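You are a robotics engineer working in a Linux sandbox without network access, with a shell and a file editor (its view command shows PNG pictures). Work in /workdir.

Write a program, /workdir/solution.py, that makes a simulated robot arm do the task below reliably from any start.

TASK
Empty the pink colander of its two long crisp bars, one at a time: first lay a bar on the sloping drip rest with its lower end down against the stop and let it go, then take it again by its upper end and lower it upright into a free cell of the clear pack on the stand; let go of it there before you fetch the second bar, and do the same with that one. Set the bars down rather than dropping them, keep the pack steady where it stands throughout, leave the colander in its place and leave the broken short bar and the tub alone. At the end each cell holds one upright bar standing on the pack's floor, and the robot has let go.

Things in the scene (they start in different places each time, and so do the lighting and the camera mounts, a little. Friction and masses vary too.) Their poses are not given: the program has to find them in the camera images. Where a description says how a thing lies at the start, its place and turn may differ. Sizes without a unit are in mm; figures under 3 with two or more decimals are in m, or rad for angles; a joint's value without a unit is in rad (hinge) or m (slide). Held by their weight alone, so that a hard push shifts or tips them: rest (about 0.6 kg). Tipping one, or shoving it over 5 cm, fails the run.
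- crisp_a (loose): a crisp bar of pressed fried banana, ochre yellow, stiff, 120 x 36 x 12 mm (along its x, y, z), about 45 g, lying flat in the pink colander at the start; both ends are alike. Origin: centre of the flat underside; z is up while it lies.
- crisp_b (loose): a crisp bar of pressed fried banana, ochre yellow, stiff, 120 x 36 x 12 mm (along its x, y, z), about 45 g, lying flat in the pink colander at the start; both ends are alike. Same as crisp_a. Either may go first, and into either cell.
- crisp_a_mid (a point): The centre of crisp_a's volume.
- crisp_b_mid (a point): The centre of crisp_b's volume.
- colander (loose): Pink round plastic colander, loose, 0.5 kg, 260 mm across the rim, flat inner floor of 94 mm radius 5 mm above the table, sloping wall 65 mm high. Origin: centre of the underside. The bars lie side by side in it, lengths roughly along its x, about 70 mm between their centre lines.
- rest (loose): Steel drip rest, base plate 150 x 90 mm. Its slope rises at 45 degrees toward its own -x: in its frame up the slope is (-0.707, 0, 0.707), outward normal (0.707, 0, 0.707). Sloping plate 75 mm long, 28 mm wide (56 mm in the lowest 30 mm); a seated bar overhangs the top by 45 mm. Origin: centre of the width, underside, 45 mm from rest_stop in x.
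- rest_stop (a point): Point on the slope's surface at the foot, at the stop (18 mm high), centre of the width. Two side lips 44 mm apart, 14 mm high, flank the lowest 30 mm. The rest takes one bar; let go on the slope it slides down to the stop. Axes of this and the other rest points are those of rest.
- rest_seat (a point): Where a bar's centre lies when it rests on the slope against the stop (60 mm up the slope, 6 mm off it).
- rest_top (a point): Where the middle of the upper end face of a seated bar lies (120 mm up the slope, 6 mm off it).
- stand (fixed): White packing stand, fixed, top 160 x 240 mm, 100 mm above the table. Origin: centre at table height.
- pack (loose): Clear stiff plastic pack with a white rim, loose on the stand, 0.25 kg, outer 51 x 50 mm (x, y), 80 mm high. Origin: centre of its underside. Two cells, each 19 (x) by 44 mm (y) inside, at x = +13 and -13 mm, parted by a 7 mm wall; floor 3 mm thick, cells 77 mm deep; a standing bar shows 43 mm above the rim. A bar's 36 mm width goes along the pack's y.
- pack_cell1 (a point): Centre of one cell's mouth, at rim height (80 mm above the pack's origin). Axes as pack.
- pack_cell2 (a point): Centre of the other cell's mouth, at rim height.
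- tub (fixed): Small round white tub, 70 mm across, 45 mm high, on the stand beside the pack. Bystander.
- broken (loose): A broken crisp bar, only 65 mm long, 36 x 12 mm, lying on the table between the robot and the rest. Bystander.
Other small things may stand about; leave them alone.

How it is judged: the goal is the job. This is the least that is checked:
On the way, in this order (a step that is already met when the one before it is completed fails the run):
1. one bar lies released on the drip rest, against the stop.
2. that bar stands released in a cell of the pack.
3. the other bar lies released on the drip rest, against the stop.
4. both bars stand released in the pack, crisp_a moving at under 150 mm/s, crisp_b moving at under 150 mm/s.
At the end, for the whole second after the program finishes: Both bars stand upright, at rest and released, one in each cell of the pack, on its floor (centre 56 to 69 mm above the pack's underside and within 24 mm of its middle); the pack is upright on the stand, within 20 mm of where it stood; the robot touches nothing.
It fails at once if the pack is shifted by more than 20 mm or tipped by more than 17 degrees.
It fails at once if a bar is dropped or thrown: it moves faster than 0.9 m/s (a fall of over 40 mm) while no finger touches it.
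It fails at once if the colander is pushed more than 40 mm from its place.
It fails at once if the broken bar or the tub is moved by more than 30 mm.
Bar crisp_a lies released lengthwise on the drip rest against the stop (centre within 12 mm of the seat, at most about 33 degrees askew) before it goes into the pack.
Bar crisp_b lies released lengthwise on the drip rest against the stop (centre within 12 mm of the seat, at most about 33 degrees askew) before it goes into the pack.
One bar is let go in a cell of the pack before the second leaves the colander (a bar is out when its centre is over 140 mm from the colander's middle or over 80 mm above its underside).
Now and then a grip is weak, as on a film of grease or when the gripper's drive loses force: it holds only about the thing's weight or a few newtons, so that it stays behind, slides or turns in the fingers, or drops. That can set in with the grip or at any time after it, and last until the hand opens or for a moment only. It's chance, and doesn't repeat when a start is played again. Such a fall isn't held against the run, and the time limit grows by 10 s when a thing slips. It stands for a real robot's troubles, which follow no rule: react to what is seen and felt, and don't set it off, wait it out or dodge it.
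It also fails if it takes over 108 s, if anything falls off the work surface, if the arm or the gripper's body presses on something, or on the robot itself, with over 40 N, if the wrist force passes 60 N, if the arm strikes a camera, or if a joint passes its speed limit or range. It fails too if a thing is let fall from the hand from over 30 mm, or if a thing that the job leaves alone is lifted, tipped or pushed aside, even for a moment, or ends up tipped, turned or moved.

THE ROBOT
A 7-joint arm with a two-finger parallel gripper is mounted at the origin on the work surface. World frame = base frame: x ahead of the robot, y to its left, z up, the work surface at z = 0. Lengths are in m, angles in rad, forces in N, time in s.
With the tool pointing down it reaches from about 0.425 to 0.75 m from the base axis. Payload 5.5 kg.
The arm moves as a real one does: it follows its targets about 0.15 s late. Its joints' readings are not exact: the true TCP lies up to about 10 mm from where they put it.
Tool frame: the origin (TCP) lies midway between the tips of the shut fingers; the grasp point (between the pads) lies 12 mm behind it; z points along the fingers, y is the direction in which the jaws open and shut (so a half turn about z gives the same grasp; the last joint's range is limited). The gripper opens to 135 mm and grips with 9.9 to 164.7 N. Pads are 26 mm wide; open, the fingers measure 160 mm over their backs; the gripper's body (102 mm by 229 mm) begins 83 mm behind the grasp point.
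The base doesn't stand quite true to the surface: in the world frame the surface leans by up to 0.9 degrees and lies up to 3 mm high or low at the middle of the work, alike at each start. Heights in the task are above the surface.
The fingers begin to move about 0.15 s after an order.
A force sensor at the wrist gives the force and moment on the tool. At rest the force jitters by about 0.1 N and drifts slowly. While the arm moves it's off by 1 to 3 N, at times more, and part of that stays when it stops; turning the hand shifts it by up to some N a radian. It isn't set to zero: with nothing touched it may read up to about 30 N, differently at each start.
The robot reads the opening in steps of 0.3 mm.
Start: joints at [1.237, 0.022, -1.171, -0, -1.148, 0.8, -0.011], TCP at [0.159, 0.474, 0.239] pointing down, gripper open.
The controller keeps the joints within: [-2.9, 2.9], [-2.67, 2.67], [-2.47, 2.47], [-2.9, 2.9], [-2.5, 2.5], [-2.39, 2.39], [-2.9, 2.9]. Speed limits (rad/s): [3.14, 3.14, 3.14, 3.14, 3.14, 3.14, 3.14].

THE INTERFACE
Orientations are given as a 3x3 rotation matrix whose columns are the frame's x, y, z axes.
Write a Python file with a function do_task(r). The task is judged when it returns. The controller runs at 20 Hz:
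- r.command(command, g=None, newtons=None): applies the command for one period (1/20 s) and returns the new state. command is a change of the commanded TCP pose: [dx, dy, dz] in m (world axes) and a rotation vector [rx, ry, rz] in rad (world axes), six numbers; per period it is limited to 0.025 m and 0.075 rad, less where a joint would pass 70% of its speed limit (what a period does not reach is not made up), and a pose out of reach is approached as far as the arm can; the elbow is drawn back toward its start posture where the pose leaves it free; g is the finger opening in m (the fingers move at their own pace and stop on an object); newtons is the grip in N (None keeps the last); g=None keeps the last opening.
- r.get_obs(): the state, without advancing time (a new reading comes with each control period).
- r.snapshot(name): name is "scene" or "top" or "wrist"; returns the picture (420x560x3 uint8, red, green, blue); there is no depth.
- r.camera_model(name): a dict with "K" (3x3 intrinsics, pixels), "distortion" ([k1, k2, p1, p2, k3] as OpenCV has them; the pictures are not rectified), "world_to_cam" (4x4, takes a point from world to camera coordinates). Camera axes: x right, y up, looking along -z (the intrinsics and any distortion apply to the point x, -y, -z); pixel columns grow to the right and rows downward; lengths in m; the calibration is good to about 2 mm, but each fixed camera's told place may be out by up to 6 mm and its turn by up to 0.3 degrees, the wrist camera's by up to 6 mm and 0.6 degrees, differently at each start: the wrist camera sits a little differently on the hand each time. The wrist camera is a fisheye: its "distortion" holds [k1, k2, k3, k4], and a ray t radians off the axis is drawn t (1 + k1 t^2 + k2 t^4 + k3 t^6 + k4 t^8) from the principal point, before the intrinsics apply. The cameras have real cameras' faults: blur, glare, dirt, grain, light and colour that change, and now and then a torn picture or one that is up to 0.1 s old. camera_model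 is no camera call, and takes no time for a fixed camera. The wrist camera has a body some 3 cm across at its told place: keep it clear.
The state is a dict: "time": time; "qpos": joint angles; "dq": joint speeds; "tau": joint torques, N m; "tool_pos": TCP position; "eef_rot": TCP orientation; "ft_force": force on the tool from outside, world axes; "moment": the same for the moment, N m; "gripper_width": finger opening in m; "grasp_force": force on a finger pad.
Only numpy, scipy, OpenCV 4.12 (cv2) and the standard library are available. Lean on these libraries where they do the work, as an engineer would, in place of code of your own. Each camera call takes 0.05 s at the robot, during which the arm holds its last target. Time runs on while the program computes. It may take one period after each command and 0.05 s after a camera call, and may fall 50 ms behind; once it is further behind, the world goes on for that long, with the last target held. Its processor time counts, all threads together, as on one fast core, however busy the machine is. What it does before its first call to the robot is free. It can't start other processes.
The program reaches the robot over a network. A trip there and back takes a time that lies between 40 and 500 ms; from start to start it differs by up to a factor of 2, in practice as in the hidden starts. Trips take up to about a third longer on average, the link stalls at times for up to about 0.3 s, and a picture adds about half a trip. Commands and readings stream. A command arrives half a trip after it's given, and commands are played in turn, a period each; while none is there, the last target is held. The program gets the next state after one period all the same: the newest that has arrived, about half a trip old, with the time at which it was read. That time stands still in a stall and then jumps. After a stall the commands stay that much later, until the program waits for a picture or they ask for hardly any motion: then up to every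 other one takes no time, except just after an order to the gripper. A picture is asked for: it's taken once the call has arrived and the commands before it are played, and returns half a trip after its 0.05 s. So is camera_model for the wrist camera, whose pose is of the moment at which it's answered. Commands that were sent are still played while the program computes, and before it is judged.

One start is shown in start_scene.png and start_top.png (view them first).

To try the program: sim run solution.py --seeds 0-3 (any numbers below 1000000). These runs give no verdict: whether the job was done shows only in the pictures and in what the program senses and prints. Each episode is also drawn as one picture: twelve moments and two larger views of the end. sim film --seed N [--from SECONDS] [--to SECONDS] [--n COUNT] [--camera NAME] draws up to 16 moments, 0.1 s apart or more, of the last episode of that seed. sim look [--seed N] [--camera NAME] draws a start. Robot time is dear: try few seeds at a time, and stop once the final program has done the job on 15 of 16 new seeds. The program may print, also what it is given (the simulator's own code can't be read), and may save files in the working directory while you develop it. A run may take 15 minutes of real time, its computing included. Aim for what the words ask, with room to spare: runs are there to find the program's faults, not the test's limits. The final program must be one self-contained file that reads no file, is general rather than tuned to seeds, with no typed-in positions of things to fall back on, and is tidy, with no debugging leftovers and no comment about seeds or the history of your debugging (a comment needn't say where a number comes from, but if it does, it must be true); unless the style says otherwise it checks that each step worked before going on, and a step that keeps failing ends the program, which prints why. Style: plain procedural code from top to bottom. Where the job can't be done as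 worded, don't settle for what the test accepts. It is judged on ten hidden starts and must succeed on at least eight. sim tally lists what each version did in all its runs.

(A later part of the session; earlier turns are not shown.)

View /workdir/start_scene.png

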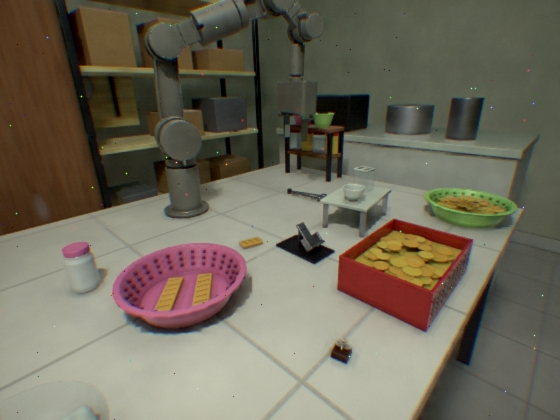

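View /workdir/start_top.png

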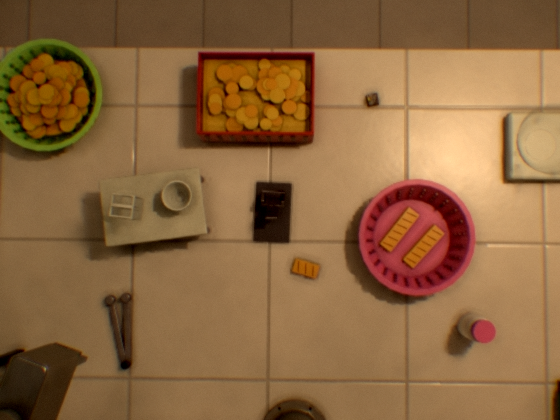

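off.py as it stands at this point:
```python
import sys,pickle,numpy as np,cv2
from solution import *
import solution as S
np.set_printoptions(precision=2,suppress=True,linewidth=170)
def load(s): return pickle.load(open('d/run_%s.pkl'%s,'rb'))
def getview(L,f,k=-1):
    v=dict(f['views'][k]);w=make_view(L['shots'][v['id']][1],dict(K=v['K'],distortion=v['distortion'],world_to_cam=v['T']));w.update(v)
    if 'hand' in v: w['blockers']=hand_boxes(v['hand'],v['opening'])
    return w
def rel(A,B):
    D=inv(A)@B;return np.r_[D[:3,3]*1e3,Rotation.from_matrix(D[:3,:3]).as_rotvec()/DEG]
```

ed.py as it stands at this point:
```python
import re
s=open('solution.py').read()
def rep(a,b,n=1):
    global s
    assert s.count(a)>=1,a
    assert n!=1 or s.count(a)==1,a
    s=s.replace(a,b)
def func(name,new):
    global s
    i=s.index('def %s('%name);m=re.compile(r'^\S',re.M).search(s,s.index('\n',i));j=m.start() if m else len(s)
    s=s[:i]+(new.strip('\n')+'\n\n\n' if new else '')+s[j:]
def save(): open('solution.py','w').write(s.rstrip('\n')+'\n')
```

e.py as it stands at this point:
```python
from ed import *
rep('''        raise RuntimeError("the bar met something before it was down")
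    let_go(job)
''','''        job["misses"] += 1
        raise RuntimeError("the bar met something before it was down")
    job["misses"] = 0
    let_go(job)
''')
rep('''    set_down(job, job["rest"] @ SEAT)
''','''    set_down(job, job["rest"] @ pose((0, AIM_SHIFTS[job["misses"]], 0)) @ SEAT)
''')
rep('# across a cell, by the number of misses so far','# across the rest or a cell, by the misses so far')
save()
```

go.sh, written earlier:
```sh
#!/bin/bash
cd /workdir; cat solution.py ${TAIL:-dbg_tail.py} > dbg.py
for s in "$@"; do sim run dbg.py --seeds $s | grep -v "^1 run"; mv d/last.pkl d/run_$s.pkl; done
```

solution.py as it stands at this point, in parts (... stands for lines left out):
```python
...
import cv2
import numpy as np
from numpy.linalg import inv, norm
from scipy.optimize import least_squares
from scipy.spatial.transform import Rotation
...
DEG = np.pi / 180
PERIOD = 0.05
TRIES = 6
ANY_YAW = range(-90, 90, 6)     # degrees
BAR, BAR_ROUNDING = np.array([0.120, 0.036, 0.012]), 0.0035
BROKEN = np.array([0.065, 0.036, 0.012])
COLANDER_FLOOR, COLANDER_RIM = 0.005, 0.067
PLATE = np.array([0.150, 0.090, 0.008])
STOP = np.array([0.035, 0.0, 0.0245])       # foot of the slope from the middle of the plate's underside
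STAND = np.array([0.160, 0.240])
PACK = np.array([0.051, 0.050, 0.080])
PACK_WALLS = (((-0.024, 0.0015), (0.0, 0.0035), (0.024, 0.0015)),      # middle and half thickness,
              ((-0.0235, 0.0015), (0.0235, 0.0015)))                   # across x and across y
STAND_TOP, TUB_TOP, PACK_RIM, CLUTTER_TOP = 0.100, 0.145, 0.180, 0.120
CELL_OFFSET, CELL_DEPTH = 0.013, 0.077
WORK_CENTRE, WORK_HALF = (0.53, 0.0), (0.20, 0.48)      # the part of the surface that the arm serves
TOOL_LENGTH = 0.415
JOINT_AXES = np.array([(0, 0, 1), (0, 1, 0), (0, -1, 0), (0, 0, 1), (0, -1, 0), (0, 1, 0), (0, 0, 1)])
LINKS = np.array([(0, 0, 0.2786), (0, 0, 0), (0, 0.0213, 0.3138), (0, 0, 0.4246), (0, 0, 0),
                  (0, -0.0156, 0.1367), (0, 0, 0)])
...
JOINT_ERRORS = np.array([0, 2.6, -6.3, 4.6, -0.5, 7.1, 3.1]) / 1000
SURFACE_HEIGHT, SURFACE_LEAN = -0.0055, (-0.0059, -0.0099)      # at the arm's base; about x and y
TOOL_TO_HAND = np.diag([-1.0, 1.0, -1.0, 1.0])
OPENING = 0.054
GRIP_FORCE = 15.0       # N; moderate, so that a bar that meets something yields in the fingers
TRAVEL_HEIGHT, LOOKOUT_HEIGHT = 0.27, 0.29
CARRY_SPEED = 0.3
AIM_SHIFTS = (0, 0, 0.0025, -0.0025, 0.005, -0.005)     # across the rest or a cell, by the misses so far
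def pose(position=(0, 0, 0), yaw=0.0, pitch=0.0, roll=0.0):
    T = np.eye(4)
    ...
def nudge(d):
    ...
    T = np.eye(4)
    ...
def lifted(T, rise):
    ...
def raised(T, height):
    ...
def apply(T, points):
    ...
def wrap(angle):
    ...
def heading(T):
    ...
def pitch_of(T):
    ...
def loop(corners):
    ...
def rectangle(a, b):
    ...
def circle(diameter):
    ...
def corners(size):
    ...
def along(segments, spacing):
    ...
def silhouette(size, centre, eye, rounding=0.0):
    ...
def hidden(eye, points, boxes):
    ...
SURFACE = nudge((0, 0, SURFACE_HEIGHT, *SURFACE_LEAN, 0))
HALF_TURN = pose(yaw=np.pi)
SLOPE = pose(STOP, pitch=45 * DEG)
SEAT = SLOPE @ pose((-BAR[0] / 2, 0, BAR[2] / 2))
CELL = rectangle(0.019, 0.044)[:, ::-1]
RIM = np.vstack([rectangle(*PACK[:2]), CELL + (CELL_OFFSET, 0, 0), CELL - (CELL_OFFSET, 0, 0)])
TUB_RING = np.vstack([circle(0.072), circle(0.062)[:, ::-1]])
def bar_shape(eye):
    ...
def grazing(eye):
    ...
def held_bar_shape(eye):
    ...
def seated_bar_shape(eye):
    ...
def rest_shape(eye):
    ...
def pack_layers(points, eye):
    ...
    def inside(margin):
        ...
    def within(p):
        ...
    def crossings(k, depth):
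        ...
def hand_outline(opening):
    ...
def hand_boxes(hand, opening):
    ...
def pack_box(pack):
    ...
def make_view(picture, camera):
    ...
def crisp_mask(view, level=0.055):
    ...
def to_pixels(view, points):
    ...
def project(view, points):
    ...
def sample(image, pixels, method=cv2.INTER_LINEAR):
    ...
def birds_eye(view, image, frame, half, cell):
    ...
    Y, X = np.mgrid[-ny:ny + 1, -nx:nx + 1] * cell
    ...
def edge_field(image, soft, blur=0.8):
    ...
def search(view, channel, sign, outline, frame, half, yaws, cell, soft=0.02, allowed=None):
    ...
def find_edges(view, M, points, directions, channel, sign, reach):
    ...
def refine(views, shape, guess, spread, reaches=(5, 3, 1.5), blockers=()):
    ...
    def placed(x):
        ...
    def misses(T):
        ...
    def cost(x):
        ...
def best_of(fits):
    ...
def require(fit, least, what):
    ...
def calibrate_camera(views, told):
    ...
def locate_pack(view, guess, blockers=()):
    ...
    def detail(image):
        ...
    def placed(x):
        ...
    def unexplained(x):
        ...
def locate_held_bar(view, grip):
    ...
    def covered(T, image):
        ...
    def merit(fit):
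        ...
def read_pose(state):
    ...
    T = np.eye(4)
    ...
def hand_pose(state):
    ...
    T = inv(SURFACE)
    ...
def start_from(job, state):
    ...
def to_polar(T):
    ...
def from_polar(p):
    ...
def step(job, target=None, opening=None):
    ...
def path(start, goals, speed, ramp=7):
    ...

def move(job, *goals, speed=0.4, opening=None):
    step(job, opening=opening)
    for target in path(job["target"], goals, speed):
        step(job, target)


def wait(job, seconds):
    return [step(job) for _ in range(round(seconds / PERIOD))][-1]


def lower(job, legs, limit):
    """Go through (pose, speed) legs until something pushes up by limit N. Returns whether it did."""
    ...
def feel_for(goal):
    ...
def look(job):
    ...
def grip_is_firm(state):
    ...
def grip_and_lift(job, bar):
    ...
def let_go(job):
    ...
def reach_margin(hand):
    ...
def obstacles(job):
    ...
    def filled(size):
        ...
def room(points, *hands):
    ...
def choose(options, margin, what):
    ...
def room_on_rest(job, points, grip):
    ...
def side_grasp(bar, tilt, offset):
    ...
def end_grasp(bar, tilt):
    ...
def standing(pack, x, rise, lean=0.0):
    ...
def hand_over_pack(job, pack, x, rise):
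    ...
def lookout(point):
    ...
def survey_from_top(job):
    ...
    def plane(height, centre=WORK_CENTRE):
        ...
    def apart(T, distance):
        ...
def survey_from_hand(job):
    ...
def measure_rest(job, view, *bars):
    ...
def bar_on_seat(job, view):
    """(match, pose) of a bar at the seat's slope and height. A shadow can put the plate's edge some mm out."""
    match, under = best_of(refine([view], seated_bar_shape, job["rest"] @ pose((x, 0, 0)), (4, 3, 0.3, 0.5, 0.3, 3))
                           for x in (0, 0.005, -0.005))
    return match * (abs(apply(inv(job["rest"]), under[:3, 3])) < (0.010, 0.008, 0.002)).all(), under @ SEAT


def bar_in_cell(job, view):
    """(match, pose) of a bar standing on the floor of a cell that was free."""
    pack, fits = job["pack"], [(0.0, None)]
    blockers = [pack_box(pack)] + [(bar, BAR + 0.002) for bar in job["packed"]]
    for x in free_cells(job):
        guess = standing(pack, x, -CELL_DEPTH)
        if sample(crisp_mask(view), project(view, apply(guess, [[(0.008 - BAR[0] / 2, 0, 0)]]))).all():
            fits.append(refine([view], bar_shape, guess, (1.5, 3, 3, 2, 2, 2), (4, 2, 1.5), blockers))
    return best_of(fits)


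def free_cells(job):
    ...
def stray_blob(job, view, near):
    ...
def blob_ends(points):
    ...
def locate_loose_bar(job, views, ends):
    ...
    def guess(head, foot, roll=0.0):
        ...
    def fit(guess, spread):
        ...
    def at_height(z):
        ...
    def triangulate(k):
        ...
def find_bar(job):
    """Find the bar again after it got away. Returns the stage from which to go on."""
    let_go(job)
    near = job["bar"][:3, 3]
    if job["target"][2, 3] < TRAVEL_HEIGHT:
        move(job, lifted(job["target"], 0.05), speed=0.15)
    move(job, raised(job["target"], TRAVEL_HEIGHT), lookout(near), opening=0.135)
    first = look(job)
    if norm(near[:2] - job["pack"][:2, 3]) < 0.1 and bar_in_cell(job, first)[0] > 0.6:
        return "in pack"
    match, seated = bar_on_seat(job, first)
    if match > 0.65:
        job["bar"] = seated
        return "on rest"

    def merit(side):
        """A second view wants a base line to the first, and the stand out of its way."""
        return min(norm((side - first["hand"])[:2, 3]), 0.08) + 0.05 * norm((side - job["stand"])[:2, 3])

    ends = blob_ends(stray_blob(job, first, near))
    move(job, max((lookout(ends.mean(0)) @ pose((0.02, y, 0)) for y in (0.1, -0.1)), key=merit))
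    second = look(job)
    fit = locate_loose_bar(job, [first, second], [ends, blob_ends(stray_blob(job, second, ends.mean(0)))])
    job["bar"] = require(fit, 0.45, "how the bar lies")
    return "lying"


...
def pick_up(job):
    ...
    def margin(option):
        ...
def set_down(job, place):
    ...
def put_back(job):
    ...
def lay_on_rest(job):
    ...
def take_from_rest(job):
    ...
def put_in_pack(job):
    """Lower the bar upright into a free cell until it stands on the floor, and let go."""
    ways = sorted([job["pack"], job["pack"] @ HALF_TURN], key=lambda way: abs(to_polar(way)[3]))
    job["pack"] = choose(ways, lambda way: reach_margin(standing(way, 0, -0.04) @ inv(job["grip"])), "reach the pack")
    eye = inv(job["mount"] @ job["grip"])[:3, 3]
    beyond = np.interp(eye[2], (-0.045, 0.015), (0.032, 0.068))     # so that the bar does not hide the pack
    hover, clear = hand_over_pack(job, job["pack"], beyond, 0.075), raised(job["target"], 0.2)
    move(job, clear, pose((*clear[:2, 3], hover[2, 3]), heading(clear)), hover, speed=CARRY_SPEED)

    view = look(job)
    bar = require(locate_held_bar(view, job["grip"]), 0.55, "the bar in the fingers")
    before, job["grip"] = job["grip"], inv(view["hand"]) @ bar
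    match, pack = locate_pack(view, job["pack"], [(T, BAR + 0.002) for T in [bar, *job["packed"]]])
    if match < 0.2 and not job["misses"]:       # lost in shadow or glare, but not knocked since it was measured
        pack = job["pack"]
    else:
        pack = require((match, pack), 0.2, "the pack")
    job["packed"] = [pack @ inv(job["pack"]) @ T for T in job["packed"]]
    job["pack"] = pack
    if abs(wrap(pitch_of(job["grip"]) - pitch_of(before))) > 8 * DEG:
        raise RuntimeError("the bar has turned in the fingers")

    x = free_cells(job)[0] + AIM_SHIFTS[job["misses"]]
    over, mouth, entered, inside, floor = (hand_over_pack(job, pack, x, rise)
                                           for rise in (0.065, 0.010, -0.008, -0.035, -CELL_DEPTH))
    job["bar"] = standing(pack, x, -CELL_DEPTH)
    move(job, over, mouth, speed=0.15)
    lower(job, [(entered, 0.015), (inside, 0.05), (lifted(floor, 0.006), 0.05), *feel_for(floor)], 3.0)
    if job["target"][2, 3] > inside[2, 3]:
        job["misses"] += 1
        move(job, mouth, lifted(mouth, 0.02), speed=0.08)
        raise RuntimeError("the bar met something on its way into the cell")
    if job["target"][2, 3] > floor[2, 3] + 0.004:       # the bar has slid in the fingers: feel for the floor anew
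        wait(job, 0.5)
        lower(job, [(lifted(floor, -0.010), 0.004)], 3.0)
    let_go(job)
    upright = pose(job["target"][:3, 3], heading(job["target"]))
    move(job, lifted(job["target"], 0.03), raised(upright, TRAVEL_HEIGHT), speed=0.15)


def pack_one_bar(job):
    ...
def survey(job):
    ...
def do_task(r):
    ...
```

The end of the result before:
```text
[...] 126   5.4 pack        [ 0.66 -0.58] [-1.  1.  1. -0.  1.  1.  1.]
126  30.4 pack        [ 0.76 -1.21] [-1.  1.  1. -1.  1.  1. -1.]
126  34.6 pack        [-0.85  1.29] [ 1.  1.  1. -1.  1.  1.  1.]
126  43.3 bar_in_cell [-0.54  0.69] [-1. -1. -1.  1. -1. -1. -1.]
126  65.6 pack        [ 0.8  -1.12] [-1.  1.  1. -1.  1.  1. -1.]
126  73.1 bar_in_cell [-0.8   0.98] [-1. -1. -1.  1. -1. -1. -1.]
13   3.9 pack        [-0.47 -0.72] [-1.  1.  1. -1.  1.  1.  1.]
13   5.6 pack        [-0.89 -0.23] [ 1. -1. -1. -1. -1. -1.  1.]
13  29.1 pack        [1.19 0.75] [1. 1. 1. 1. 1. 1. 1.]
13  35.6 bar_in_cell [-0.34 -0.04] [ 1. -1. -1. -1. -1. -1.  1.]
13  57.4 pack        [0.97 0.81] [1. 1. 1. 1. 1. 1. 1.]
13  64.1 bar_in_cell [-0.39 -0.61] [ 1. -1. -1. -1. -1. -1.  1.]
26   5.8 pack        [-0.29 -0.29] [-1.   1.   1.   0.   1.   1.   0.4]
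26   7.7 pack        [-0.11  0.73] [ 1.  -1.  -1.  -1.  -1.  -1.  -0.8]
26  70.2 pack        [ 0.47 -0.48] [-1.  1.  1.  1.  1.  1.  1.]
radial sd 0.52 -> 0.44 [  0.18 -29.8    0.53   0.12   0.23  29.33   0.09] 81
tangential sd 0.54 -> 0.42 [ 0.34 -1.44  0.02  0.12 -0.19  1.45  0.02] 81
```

```bash
cd /workdir && cat > t29.py <<'X'
from off import *
for s in map(int,sys.argv[1:]):
    L=load(s);St=L['steps'];T=np.array([x[2]['time'] for x in St]);out=str(s)
    for a,b,name in L['marks']:
        if b is None or name not in('put_in_pack','set_down'): continue
        sh=[x[2] for x in L['shots'] if x[2]['time']<=T[a]][-1];k=np.searchsorted(T,sh['time']-1e-6)
        while not St[k][0].any(): k+=1
        sent=sh['tool_pos']+np.cumsum([x[0][:3] for x in St[k:b]],0);P=np.array([x[2]['tool_pos'] for x in St[k:b]])
        ztop=sent[a-k][2]-(0.002 if name=='set_down' else 0)
        zr=(sent[b-k-2][2]+0.077) if name=='put_in_pack' and sent[a-k][2]-sent[b-k-2][2]>.05 else sent[a-k][2]-0.010
        i=np.argmax(P[:,2]<zr);j=np.argmax(sent[:,2]<zr)
        e=(P[i]-sent[j])*1e3;az=np.arctan2(P[i,1],P[i,0])
        out+=' | %s r%+.1f t%+.1f'%(name[-4:],e[:2]@(np.cos(az),np.sin(az)),e[:2]@(-np.sin(az),np.cos(az)))
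    print(out)
X
python3 t29.py 126 7 12 13 19 26 100 104 103 1 9 11 5 23
```

```text
126 | down r-0.5 t-0.8 | pack r+0.1 t-2.1 | pack r+0.0 t+0.3 | down r-0.0 t-0.8 | pack r+0.0 t-2.3
7 | down r-0.2 t+0.4 | pack r-0.2 t-0.1 | down r-0.2 t+0.1 | pack r-0.2 t-0.2
12 | down r+0.8 t-0.1 | pack r-0.2 t+0.5 | down r+0.9 t-0.3 | pack r-0.3 t+0.6
13 | down r-0.1 t-0.6 | pack r-0.7 t+2.0 | down r-0.4 t+0.5 | pack r-0.8 t+2.0
19 | down r+0.7 t-1.2 | pack r-0.7 t-0.4 | down r+0.8 t-1.0 | pack r-0.7 t-0.3
26 | down r+0.5 t+2.1 | pack r-0.6 t+0.1 | down r+0.7 t+1.9 | pack r-0.6 t+0.1
100 | down r-0.3 t-0.1 | pack r+0.9 t-0.1 | down r-0.1 t-0.2 | pack r+0.5 t-0.1
104 | down r+1.0 t+1.1 | pack r-0.2 t-0.0 | down r+1.4 t-0.7 | pack r-0.3 t+0.0
103 | down r+0.2 t-0.1 | pack r+0.5 t+0.1 | down r+1.0 t+0.4 | pack r-0.1 t-0.4
1 | down r-0.8 t-0.7 | pack r-0.6 t+0.3 | down r-0.5 t-0.7 | pack r-0.7 t+0.4
9 | down r+0.8 t-0.1 | pack r+0.0 t-0.4 | down r+0.9 t-2.2 | pack r-0.6 t-0.8
11 | down r+1.9 t+0.3 | pack r+0.3 t-0.3 | down r+2.1 t+0.6 | pack r+0.4 t-0.4
5 | down r+0.1 t+0.9 | pack r+0.0 t+0.5 | down r+1.2 t-0.5 | pack r-0.2 t-0.0
23 | down r-0.4 t-1.1 | down r+0.5 t+0.2 | down r+0.1 t-1.1 | pack r-0.1 t+0.3 | down r+0.0 t-1.3 | pack r-0.2 t+0.0
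```

```bash
cd /workdir && cat > e.py <<'X'
from ed import *
rep('''def wait(job, seconds):''','''def arrive(job, *goals, speed):
    """Move, coming to the last goal always from the same side, since the base joint stops a little short."""
    move(job, *goals[:-1], pose(yaw=0.025) @ goals[-1], speed=speed)
    for target in path(job["target"], goals[-1:], 0.06, ramp=3):
        step(job, target)


def wait(job, seconds):''')
rep('''    move(job, clear, pose((*clear[:2, 3], hover[2, 3]), heading(clear)), hover, speed=CARRY_SPEED)''','''    arrive(job, clear, pose((*clear[:2, 3], hover[2, 3]), heading(clear)), hover, speed=CARRY_SPEED)''')
rep('''    move(job, over, mouth, speed=0.15)
''','''    arrive(job, over, speed=0.15)
    move(job, mouth, speed=0.15)
''')
save()
X
python3 e.py; ./go.sh 126 125; python3 t29.py 126 125; python3 - <<'X'
from off import *
for s in (126,125):
    L=load(s)
    P=[f for f in L['fits'] if f['by']=='pack' and f['t']>20];B=[f for f in L['fits'] if f['by']=='bar_in_cell']
    for p in P:
        b=[b for b in B if b['t']>p['t']][0];print(s,'bar in pack frame',apply(inv(p['T']),b['T'][:3,3])*1e3)
X
```

```text
seed 126: ran (74.05 s, 2.52 s of it while the program computed)
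  peaks (forces smoothed over 0.04 s; joint_speed as a share of its limit): {'wrist_N': 16.55, 'joint_speed': 0.49}
  printed:
      0.6 survey_from_top colander 0.88 rest 0.88 tub 0.52 two bars 0.91 two bars 0.88
      9.8 survey_from_hand fingers 0.95 pack 1.14 rest 0.97 rest [477.9   3.9] -32 pack [ 516.2 -194.3]
     15.9 pick_up [room 12 tilt 22 off 0] bar 0.89
     23.0 lay_on_rest d[ 0.8  0.2  1.  -0.1 -0.1  0.4] held 0.96 <touch +0.9> seat[ 0.6 -1.1 -0.   0.5] rest[478.8   3.2] bar agai 1.00
     27.5 take_from_rest [room 28 tilt 38]
     39.7 put_in_pack d[ 0.1 -0.4  0.8 -0.1 -0.1 -0.9] held 0.93 pack 0.60 <touch -1.1> pack [ 515.7 -194.4]
     47.0 pick_up bar stan 1.00 [room 12 tilt 22 off 0] bar 0.97
     55.0 lay_on_rest d[ 0.5  0.2  0.1 -0.  -0.4  0.3] held 0.96 <touch -0.3> seat[ 0.4 -1.4 -0.   0.6] rest[479.1   2.6] bar agai 1.00
     59.5 take_from_rest [room 28 tilt 38]
     72.0 put_in_pack d[ 0.1 -0.2  0.9 -0.1 -0.3 -0.6] held 0.83 pack 0.39 <touch -1.1> pack [ 513.6 -195.1]
     72.6 both bars stand in the pack
     72.6 bar stan 1.00
seed 126 drawn, picture: /workdir/pics/film_67_126.png
seed 125: ran (75.79 s, 2.42 s of it while the program computed)
  peaks (forces smoothed over 0.04 s; joint_speed as a share of its limit): {'wrist_N': 15.6, 'joint_speed': 0.46}
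  printed:
      0.6 survey_from_top colander 0.88 rest 0.94 tub 0.68 two bars 0.93 two bars 0.92
      9.9 survey_from_hand fingers 0.95 pack 1.38 rest 1.00 rest [539.9 -38.3] -36 pack [ 490.6 -317.4]
     16.2 pick_up [room 12 tilt 22 off 0] bar 1.00
     24.1 lay_on_rest d[ 0.2  0.5  0.1  0.  -0.1  0.3] held 0.83 <touch +0.4> seat[ 0.2 -0.5  0.   0.1] rest[540.9 -38.6] bar agai 1.00
     28.7 take_from_rest [room 28 tilt 38]
     41.3 put_in_pack d[-0.1  0.6  0.6  0.1  0.1 -1.4] held 0.90 pack 0.74 <touch -0.5> pack [ 490.2 -317.9]
     49.0 pick_up bar stan 0.79 [room 12 tilt 22 off 0] bar 1.00
     56.6 lay_on_rest d[0.6 0.3 0.9 0.  0.2 0.3] held 0.90 <touch +2.1> seat[-0.2  0.   0.  -0.1] rest[542.3 -39.3] bar agai 0.99
     61.1 take_from_rest [room 29 tilt 38]
     73.7 put_in_pack d[-0.1  1.3  1.2  0.1 -0.6 -0.4] held 0.91 pack 0.56 <touch -0.4> pack [ 489.8 -318.4]
     74.3 both bars stand in the pack
     74.3 bar stan 1.00
seed 125 drawn, picture: /workdir/pics/film_68_125.png
126 | down r-0.5 t-0.8 | pack r-0.3 t-0.2 | down r-0.1 t-0.8 | pack r-0.3 t-0.2
125 | down r-0.4 t+0.1 | pack r+0.3 t-0.2 | down r+0.2 t-0.1 | pack r+0.3 t-0.2
126 bar in pack frame [ 12.99  -0.28 -17.19]
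126 bar in pack frame [-12.96  -0.39 -17.22]
125 bar in pack frame [ 13.34   0.27 -17.04]
125 bar in pack frame [-12.47  -1.23 -17.12]
```

```bash
cd /workdir && awk 'length>120{print FILENAME": "FNR": "length}' solution.py; sed -n '1,50p' solution.py; sed -n '/^# -* finding the things/,$p' solution.py
```

```text
"""Move two crisp bars from the colander, by way of the drip rest, upright into the pack.

The top camera gives rough places. Every fine move is aimed with the wrist camera, which is first
calibrated on the fingers, and a bar is only let go once the wrist feels it bear.

Poses are 4x4 matrices in the frame of the work surface (z = 0 on it); lengths are in m and angles
in rad unless said otherwise.
Hand frame: origin at the TCP, z up the fingers, y across the jaws, x away from the wrist camera.
Bar frame: origin at its centre, x along it toward its foot (the end that goes down), y across it.
"""
import cv2
import numpy as np
from numpy.linalg import inv, norm
from scipy.optimize import least_squares
from scipy.spatial.transform import Rotation

cv2.setNumThreads(1)
DEG = np.pi / 180
PERIOD = 0.05
TRIES = 6
ANY_YAW = range(-90, 90, 6)     # degrees

BAR, BAR_ROUNDING = np.array([0.120, 0.036, 0.012]), 0.0035
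BROKEN = np.array([0.065, 0.036, 0.012])
COLANDER_FLOOR, COLANDER_RIM = 0.005, 0.067
PLATE = np.array([0.150, 0.090, 0.008])
STOP = np.array([0.035, 0.0, 0.0245])       # foot of the slope from the middle of the plate's underside
STAND = np.array([0.160, 0.240])
PACK = np.array([0.051, 0.050, 0.080])
PACK_WALLS = (((-0.024, 0.0015), (0.0, 0.0035), (0.024, 0.0015)),      # middle and half thickness,
              ((-0.0235, 0.0015), (0.0235, 0.0015)))                   # across x and across y
STAND_TOP, TUB_TOP, PACK_RIM, CLUTTER_TOP = 0.100, 0.145, 0.180, 0.120
CELL_OFFSET, CELL_DEPTH = 0.013, 0.077

WORK_CENTRE, WORK_HALF = (0.53, 0.0), (0.20, 0.48)      # the part of the surface that the arm serves
TOOL_LENGTH = 0.415
JOINT_AXES = np.array([(0, 0, 1), (0, 1, 0), (0, -1, 0), (0, 0, 1), (0, -1, 0), (0, 1, 0), (0, 0, 1)])
LINKS = np.array([(0, 0, 0.2786), (0, 0, 0), (0, 0.0213, 0.3138), (0, 0, 0.4246), (0, 0, 0),
                  (0, -0.0156, 0.1367), (0, 0, 0)])
# Calibration of arm and surface, fitted to wrist pictures of the lines between the surface's tiles.
JOINT_ERRORS = np.array([0, 2.6, -6.3, 4.6, -0.5, 7.1, 3.1]) / 1000
SURFACE_HEIGHT, SURFACE_LEAN = -0.0055, (-0.0059, -0.0099)      # at the arm's base; about x and y
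TOOL_TO_HAND = np.diag([-1.0, 1.0, -1.0, 1.0])
OPENING = 0.054
GRIP_FORCE = 15.0       # N; moderate, so that a bar that meets something yields in the fingers
TRAVEL_HEIGHT, LOOKOUT_HEIGHT = 0.27, 0.29
CARRY_SPEED = 0.3
AIM_SHIFTS = (0, 0, 0.0025, -0.0025, 0.005, -0.005)     # across the rest or a cell, by the misses so far


# ---------------------------------------------------------------- finding the things

def survey_from_top(job):
    """Rough places of the things, from the top camera."""
    robot = job["robot"]
    top = make_view(robot.snapshot("top"), robot.camera_model("top"))
    top["T"] = top["T"] @ SURFACE

    def plane(height, centre=WORK_CENTRE):
        return pose((*centre, height))

    def apart(T, distance):
        return lambda places: norm(places[..., :2] - T[:2, 3], axis=2) > distance

    colander = require(search(top, "pink", 1, circle(0.265), plane(COLANDER_RIM), WORK_HALF, [0], 0.005),
                       0.3, "the colander")
    rest = require(search(top, "light", -1, rectangle(*PLATE[:2]), plane(PLATE[2]), WORK_HALF, ANY_YAW, 0.005, 0.1),
                   0.5, "the rest")
    tub = require(search(top, "light", 1, TUB_RING, plane(TUB_TOP), WORK_HALF, [0], 0.002, 0.02,
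                         lambda places: apart(colander, 0.16)(places) & apart(rest, 0.08)(places)), 0.15, "the tub")
    _, broken = search(top, "yellow", 1, rectangle(*BROKEN[:2]), plane(BROKEN[2], rest[:2, 3] - (0.12, 0)),
                       (0.14, 0.2), range(-90, 90, 10), 0.004, 0.03, apart(colander, 0.13))
    floor, bars = plane(COLANDER_FLOOR + BAR[2], colander[:2, 3]), []
    for _ in range(2):
        bars.append(require(search(top, "yellow", 1, rectangle(*BAR[:2]), floor, (0.08, 0.08), ANY_YAW, 0.003, 0.03,
                                   apart(bars[0], 0.05) if bars else None), 0.5, "two bars in the colander"))

    # Other reddish things count as obstacles, but not what the steel rest mirrors.
    red, green, blue = cv2.split(cv2.blur(top["colour"], (3, 3)))
    reddish = ((red - green > 0.2 * (red + green + 0.3)) & (red - green > 2 * (green - blue))).astype(np.uint8)
    reddish, grid = birds_eye(top, cv2.morphologyEx(reddish, cv2.MORPH_OPEN, np.ones((3, 3), np.uint8)),
                              plane(CLUTTER_TOP, colander[:2, 3]), (0.3, 0.3), 0.008)
    job.update(colander=colander, rest=lifted(rest, -PLATE[2]), tub=tub, broken=lifted(broken, -BROKEN[2] / 2),
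               waiting=[lifted(bar, -BAR[2] / 2) for bar in bars],
               clutter=grid[(reddish > 0) & apart(colander, 0.16)(grid) & apart(rest, 0.11)(grid)])


def survey_from_hand(job):
    """Calibrate the wrist camera, and with it measure the things on the stand and the rest."""
    first = look(job)
    move(job, raised(job["target"], TRAVEL_HEIGHT), lookout(job["tub"][:3, 3] * 1.15))
    view = look(job)
    job["mount"] = calibrate_camera([first, view], job["mount"])
    view["T"] = job["mount"] @ inv(view["hand"])
    _, tub = search(view, "light", 1, TUB_RING, job["tub"], (0.03, 0.03), [0], 0.0015)
    guesses = [search(view, "light", sign, RIM, lifted(tub, PACK_RIM - TUB_TOP), (0.18, 0.18), ANY_YAW, 0.002,
                      allowed=lambda places: abs(norm(places - tub[:3, 3], axis=2) - 0.13) < 0.06)[1]
               for sign in (1, 0)]
    _, pack = best_of(locate_pack(view, guess) for guess in guesses)
    stand = pose((*(tub + pack)[:2, 3] / 2, STAND_TOP))
    for half, yaws, cell in ((0.05, range(-90, 90, 5), 0.004), (0.01, range(-3, 4), 0.002)):
        _, stand = search(view, "light", 0, rectangle(*STAND), stand, (half, half), yaws, cell, 0.01)

    move(job, lookout(pack[:3, 3]))
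    earlier, view = view, look(job)
    guesses = [pack, pack @ pose(yaw=np.pi / 2),
               search(view, "light", 1, RIM, pack, (0.12, 0.12), ANY_YAW, 0.002)[1]]
    fits = [locate_pack(view, guess) for guess in guesses]
    pack = require(best_of((match + locate_pack(earlier, T)[0], T) for match, T in fits), 0.45, "the pack")
    job.update(tub=tub, pack=pack, stand=stand)

    move(job, lookout(job["rest"][:3, 3]))
    view = look(job)
    _, rest = search(view, "light", -1, rectangle(*PLATE[:2]), lifted(job["rest"], PLATE[2]), (0.03, 0.03),
                     range(-8, 9, 2), 0.002, 0.1)
    job["rest"] = lifted(rest, -PLATE[2])
    require(measure_rest(job, view), 0.5, "the rest")


def measure_rest(job, view, *bars):
    """Update the rest's pose if its plate shows well enough, and return the fit."""
    blockers = [(bar, BAR + 0.003) for bar in bars]
    match, rest = refine([view], rest_shape, job["rest"], (3, 3, 0.1, 0.01, 0.01, 1.5), blockers=blockers)
    if match > 0.5:
        job["rest"] = rest
    return match, rest


def bar_on_seat(job, view):
    """(match, pose) of a bar at the seat's slope and height. A shadow can put the plate's edge some mm out."""
    match, under = best_of(refine([view], seated_bar_shape, job["rest"] @ pose((x, 0, 0)), (4, 3, 0.3, 0.5, 0.3, 3))
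                           for x in (0, 0.005, -0.005))
    return match * (abs(apply(inv(job["rest"]), under[:3, 3])) < (0.010, 0.008, 0.002)).all(), under @ SEAT


def bar_in_cell(job, view):
    """(match, pose) of a bar standing on the floor of a cell that was free."""
    pack, fits = job["pack"], [(0.0, None)]
    blockers = [pack_box(pack)] + [(bar, BAR + 0.002) for bar in job["packed"]]
    for x in free_cells(job):
        guess = standing(pack, x, -CELL_DEPTH)
        if sample(crisp_mask(view), project(view, apply(guess, [[(0.008 - BAR[0] / 2, 0, 0)]]))).all():
            fits.append(refine([view], bar_shape, guess, (1.5, 3, 3, 2, 2, 2), (4, 2, 1.5), blockers))
    return best_of(fits)


def free_cells(job):
    taken = [apply(inv(job["pack"]), bar[:3, 3])[0] for bar in job["packed"]]
    return [x for x in (CELL_OFFSET, -CELL_OFFSET) if all(x * other < 0 for other in taken)]


def stray_blob(job, view, near):
    """Points, just over the surface, of a patch of crisp colour that no known thing accounts for."""
    known = [(job["broken"], BROKEN + 0.025)] + [(bar, BAR + 0.012) for bar in job["packed"] + job["waiting"]]
    kernel, blobs = np.ones((3, 3), np.uint8), []
    for level in (0.055, 0.1, 0.16):
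        mask = crisp_mask(view, level)
        for T, size in known:
            cv2.fillConvexPoly(mask, cv2.convexHull(project(view, apply(T, corners(size))).astype(np.int32)), 0)
        mask = cv2.morphologyEx(cv2.morphologyEx(mask, cv2.MORPH_OPEN, kernel), cv2.MORPH_CLOSE, kernel)
        mask, grid = birds_eye(view, mask, pose((*near[:2], 0.02)), (0.4, 0.4), 0.004)
        count, labels = cv2.connectedComponents(mask)
        for points in (grid[labels == label] for label in range(1, count)):
            size = len(points) * 0.004 ** 2 / (BAR[0] * BAR[1])
            if 0.2 < size < 3.2:
                blobs.append((-norm(points.mean(0)[:2] - near[:2]) - 0.05 * abs(np.log(size)), points))
    if not blobs:
        raise RuntimeError("the bar is nowhere to be seen")
    return best_of(blobs)[1]


def blob_ends(points):
    """The middle of each end of a long patch."""
    centre = points.mean(0)
    axis = np.linalg.svd(points - centre, full_matrices=False)[2][0]
    return centre + np.outer(np.percentile((points - centre) @ axis, [2, 98]), axis)


def locate_loose_bar(job, views, ends):
    """(match, pose) of a bar whose ends show in two views: flat on something if that fits, or else askew."""
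    def guess(head, foot, roll=0.0):
        run = foot - head
        return pose((head + foot) / 2, np.arctan2(run[1], run[0]), -np.arcsin(run[2] / norm(run)), roll)

    def fit(guess, spread):
        match, bar = refine(views, bar_shape, guess, spread, (8, 5, 3, 1.5))
        return match * (apply(bar, corners(BAR))[:, 2].min() > -0.006), bar

    def at_height(z):
        return eye + (ends[0] - eye) * (eye[2] - z) / (eye[2] - ends[0][0, 2])

    def triangulate(k):
        return least_squares(lambda p: np.concatenate([project(view, p) - project(view, end[k])
                                                       for view, end in zip(views, ends)]), ends[0][k]).x

    eye = inv(views[0]["T"])[:3, 3]
    in_colander = norm(ends[0].mean(0)[:2] - job["colander"][:2, 3]) < 0.11
    flat = best_of(fit(guess(*at_height(floor + BAR[2] / 2)), (15, 15, 0.1, 0.01, 0.01, 10))
                   for floor in (COLANDER_FLOOR if in_colander else 0, STAND_TOP))
    if flat[0] > 0.88:
        return flat
    if np.diff(ends[0], axis=0)[0] @ np.diff(ends[1], axis=0)[0] < 0:
        ends = [ends[0], ends[1][::-1]]
    head, foot = sorted(map(triangulate, (0, 1)), key=lambda end: -end[2])
    return best_of([flat] + [fit(guess(*line, roll * DEG), (15, 15, 15, 15, 15, 10))
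                             for line in ((head, foot), at_height((head[2] + foot[2]) / 2))
                             for roll in (0, -35, 35, 90)])


def find_bar(job):
    """Find the bar again after it got away. Returns the stage from which to go on."""
    let_go(job)
    near = job["bar"][:3, 3]
    if job["target"][2, 3] < TRAVEL_HEIGHT:
        move(job, lifted(job["target"], 0.05), speed=0.15)
    move(job, raised(job["target"], TRAVEL_HEIGHT), lookout(near), opening=0.135)
    first = look(job)
    if norm(near[:2] - job["pack"][:2, 3]) < 0.1 and bar_in_cell(job, first)[0] > 0.6:
        return "in pack"
    match, seated = bar_on_seat(job, first)
    if match > 0.65:
        job["bar"] = seated
        return "on rest"

    def merit(side):
        """A second view wants a base line to the first, and the stand out of its way."""
        return min(norm((side - first["hand"])[:2, 3]), 0.08) + 0.05 * norm((side - job["stand"])[:2, 3])

    ends = blob_ends(stray_blob(job, first, near))
    move(job, max((lookout(ends.mean(0)) @ pose((0.02, y, 0)) for y in (0.1, -0.1)), key=merit))
    second = look(job)
    fit = locate_loose_bar(job, [first, second], [ends, blob_ends(stray_blob(job, second, ends.mean(0)))])
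    job["bar"] = require(fit, 0.45, "how the bar lies")
    return "lying"


# ---------------------------------------------------------------- the steps of the job

def pick_up(job):
    """Take the lying bar by its sides, in such a way that it can be laid on the rest."""
    bar, seat, points = job["bar"], job["rest"] @ SEAT, obstacles(job)
    ways = sorted([bar, bar @ HALF_TURN],
                  key=lambda way: abs(to_polar(way)[3]) + abs(wrap(heading(way) - heading(seat))))
    options = [(way, tilt * DEG, offset) for tilts in ((22, 15, 30), (8, 40, 0, -15))
               for offset in (0, 0.015, 0.03, 0.045, -0.02, -0.04) for tilt in tilts for way in ways]

    def margin(option):
        grasp = side_grasp(*option)
        if any(norm(grasp[:3, 3] - spot) < 0.01 for spot in job["blocked"]):
            return -1
        later = room_on_rest(job, points, inv(grasp) @ option[0])
        now = room(points, grasp, lifted(grasp, 0.03), lifted(grasp, 0.06))
        return min(now, later) if later > 0 else min(now, now / 100)

    bar, tilt, offset = choose(options, margin, "take the bar")
    hover = lifted(side_grasp(bar, tilt, offset), 0.07)
    route = [raised(job["target"], TRAVEL_HEIGHT), lifted(hover, 0.1)]
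    if room(points, *path(route[0], route[1:], 1.0, ramp=1)) < 0.02:
        route[1] = raised(hover, TRAVEL_HEIGHT)
    move(job, *route, hover, opening=OPENING)

    view = look(job)
    face = pose((0, 0, BAR[2] / 2))
    _, top = search(view, "yellow", 1, rectangle(*BAR[:2]), bar @ face, (0.025, 0.025), range(-8, 9, 2), 0.002, 0.03)
    spread = (4, 4, 0.3, 0.1, 0.1, 3) if bar[2, 2] > np.cos(DEG) else (4, 4, 3, 3, 3, 3)
    job["bar"] = bar = require(refine([view], bar_shape, top @ inv(face), spread), 0.5, "the bar")

    grasp = side_grasp(bar, tilt, offset)
    move(job, lifted(grasp, 0.035), lifted(grasp, 0.018), speed=0.15)
    if lower(job, [(lifted(grasp, 0.003), 0.025), (grasp, 0.01)], 4):
        if job["target"][2, 3] > grasp[2, 3] + 0.004:
            job["blocked"].append(grasp[:3, 3])
            raise RuntimeError("the fingers came down on something")
        move(job, lifted(job["target"], 0.001))
    grip_and_lift(job, bar)


def set_down(job, place):
    """Lower the held bar onto a place until it bears, and let go."""
    job["bar"], goal = place, place @ inv(job["grip"])
    move(job, lifted(goal, 0.04), lifted(goal, 0.022), speed=0.12)
    lower(job, [(lifted(goal, 0.006), 0.025), *feel_for(goal)], 2.0)
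    if job["target"][2, 3] > goal[2, 3] + 0.010:
        job["misses"] += 1
        raise RuntimeError("the bar met something before it was down")
    job["misses"] = 0
    let_go(job)


def put_back(job):
    """Lay the held bar in its old place in the colander, from where it can be taken in a better way."""
    points = obstacles(job)
    place = choose([job["home"], job["home"] @ HALF_TURN], lambda way: room(points, way @ inv(job["grip"])),
                   "put the bar back")
    move(job, raised(job["target"], LOOKOUT_HEIGHT), raised(place @ inv(job["grip"]), 0.2), speed=CARRY_SPEED)
    set_down(job, place)


def lay_on_rest(job):
    """Lay the bar on the slope against the stop. Returns False if it is held in a way that won't do."""
    points = obstacles(job)
    if room_on_rest(job, points, job["grip"]) < -0.001:
        return False
    over, hover = (job["rest"] @ pose(offset) @ SEAT @ inv(job["grip"])
                   for offset in ((-0.05, 0, 0), (-0.015, 0, 0.055)))
    route = [raised(job["target"], 0.18), raised(over, 0.19)]
    if norm(job["target"][:2, 3] - job["colander"][:2, 3]) > 0.13:
        route = [raised(T, LOOKOUT_HEIGHT) for T in route]
    move(job, *route, hover, speed=CARRY_SPEED)

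    view = look(job)
    bar = require(locate_held_bar(view, job["grip"]), 0.55, "the bar in the fingers")
    job["grip"] = inv(view["hand"]) @ bar
    measure_rest(job, view, bar)
    if room_on_rest(job, points, job["grip"]) < -0.004:
        return False
    set_down(job, job["rest"] @ pose((0, AIM_SHIFTS[job["misses"]], 0)) @ SEAT)

    move(job, job["rest"] @ pose((-0.01, 0, 0.05)) @ inv(job["rest"]) @ job["target"], speed=0.15, opening=0.08)
    view = look(job)
    measure_rest(job, view, job["bar"])
    job["bar"] = require(bar_on_seat(job, view), 0.65, "the bar against the stop")
    job["rest"] = job["rest"] @ pose((apply(inv(job["rest"]), job["bar"][:3, 3])[0] - SEAT[0, 3], 0, 0))
    return True


def take_from_rest(job):
    """Take the seated bar by its upper end."""
    bar, points = job["bar"], obstacles(job)
    tilt = choose(np.arange(38, 10, -4) * DEG, lambda tilt: room(points, end_grasp(bar, tilt)), "take the bar again")
    grasp, start = end_grasp(bar, tilt), job["target"]
    route = [lifted(grasp, 0.035)]
    if start[2, 3] > 0.2 or room(points, *path(start, route, 0.4, ramp=1)[::3]) < 0.005:
        route = [raised(start, 0.2), raised(grasp, 0.2), *route]
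    move(job, *route, opening=OPENING + 0.006)
    if lower(job, [(grasp, 0.05)], 6):
        raise RuntimeError("the fingers came down on something")
    grip_and_lift(job, bar)


def put_in_pack(job):
    """Lower the bar upright into a free cell until it stands on the floor, and let go."""
    ways = sorted([job["pack"], job["pack"] @ HALF_TURN], key=lambda way: abs(to_polar(way)[3]))
    job["pack"] = choose(ways, lambda way: reach_margin(standing(way, 0, -0.04) @ inv(job["grip"])), "reach the pack")
    eye = inv(job["mount"] @ job["grip"])[:3, 3]
    beyond = np.interp(eye[2], (-0.045, 0.015), (0.032, 0.068))     # so that the bar does not hide the pack
    hover, clear = hand_over_pack(job, job["pack"], beyond, 0.075), raised(job["target"], 0.2)
    arrive(job, clear, pose((*clear[:2, 3], hover[2, 3]), heading(clear)), hover, speed=CARRY_SPEED)

    view = look(job)
    bar = require(locate_held_bar(view, job["grip"]), 0.55, "the bar in the fingers")
    before, job["grip"] = job["grip"], inv(view["hand"]) @ bar
    match, pack = locate_pack(view, job["pack"], [(T, BAR + 0.002) for T in [bar, *job["packed"]]])
    if match < 0.2 and not job["misses"]:       # lost in shadow or glare, but not knocked since it was measured
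        pack = job["pack"]
    else:
        pack = require((match, pack), 0.2, "the pack")
    job["packed"] = [pack @ inv(job["pack"]) @ T for T in job["packed"]]
    job["pack"] = pack
    if abs(wrap(pitch_of(job["grip"]) - pitch_of(before))) > 8 * DEG:
        raise RuntimeError("the bar has turned in the fingers")

    x = free_cells(job)[0] + AIM_SHIFTS[job["misses"]]
    over, mouth, entered, inside, floor = (hand_over_pack(job, pack, x, rise)
                                           for rise in (0.065, 0.010, -0.008, -0.035, -CELL_DEPTH))
    job["bar"] = standing(pack, x, -CELL_DEPTH)
    arrive(job, over, speed=0.15)
    move(job, mouth, speed=0.15)
    lower(job, [(entered, 0.015), (inside, 0.05), (lifted(floor, 0.006), 0.05), *feel_for(floor)], 3.0)
    if job["target"][2, 3] > inside[2, 3]:
        job["misses"] += 1
        move(job, mouth, lifted(mouth, 0.02), speed=0.08)
        raise RuntimeError("the bar met something on its way into the cell")
    if job["target"][2, 3] > floor[2, 3] + 0.004:       # the bar has slid in the fingers: feel for the floor anew
        wait(job, 0.5)
        lower(job, [(lifted(floor, -0.010), 0.004)], 3.0)
    let_go(job)
    upright = pose(job["target"][:3, 3], heading(job["target"]))
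    move(job, lifted(job["target"], 0.03), raised(upright, TRAVEL_HEIGHT), speed=0.15)


def pack_one_bar(job):
    """Take the next bar all the way; after a mishap, go on from wherever the bar is."""
    bar, stage = job["waiting"].pop(0), "lying"
    job.update(bar=bar, home=bar, blocked=[], misses=0)
    for _ in range(TRIES):
        try:
            if stage == "lost":
                stage = find_bar(job)
            if stage == "lying":
                pick_up(job)
                stage = "held by its middle"
            if stage == "held by its middle":
                if not lay_on_rest(job):
                    print(f"bar {len(job['packed']) + 1}, {stage}: it cannot be laid on the rest with this grip")
                    put_back(job)
                    stage = "lying"
                    continue
                stage = "on rest"
            if stage == "on rest":
                take_from_rest(job)
                stage = "held by its end"
            if stage == "held by its end":
                put_in_pack(job)
            job["packed"].append(require(bar_in_cell(job, look(job)), 0.5, "the bar standing in its cell"))
            return True
        except RuntimeError as why:
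            print(f"bar {len(job['packed']) + 1}, {stage}: {why}")
            if job["grip"] is None:
                stage = "lost"
    return False


def survey(job):
    """Find the things. Returns whether all were found."""
    for part in (survey_from_top, survey_from_hand):
        for _ in range(TRIES):
            try:
                part(job)
                break
            except RuntimeError as why:
                print(f"survey: {why}")
        else:
            return False
    return True


def do_task(r):
    camera, state = r.camera_model("wrist"), r.get_obs()
    job = dict(robot=r, camera=camera, mount=camera["world_to_cam"] @ read_pose(state), grip=None, packed=[])
    start_from(job, state)
    if survey(job) and pack_one_bar(job) and pack_one_bar(job):
        print("both bars stand in the pack")
    else:
        print(f"gave up after {TRIES} tries, for the reasons above")
```

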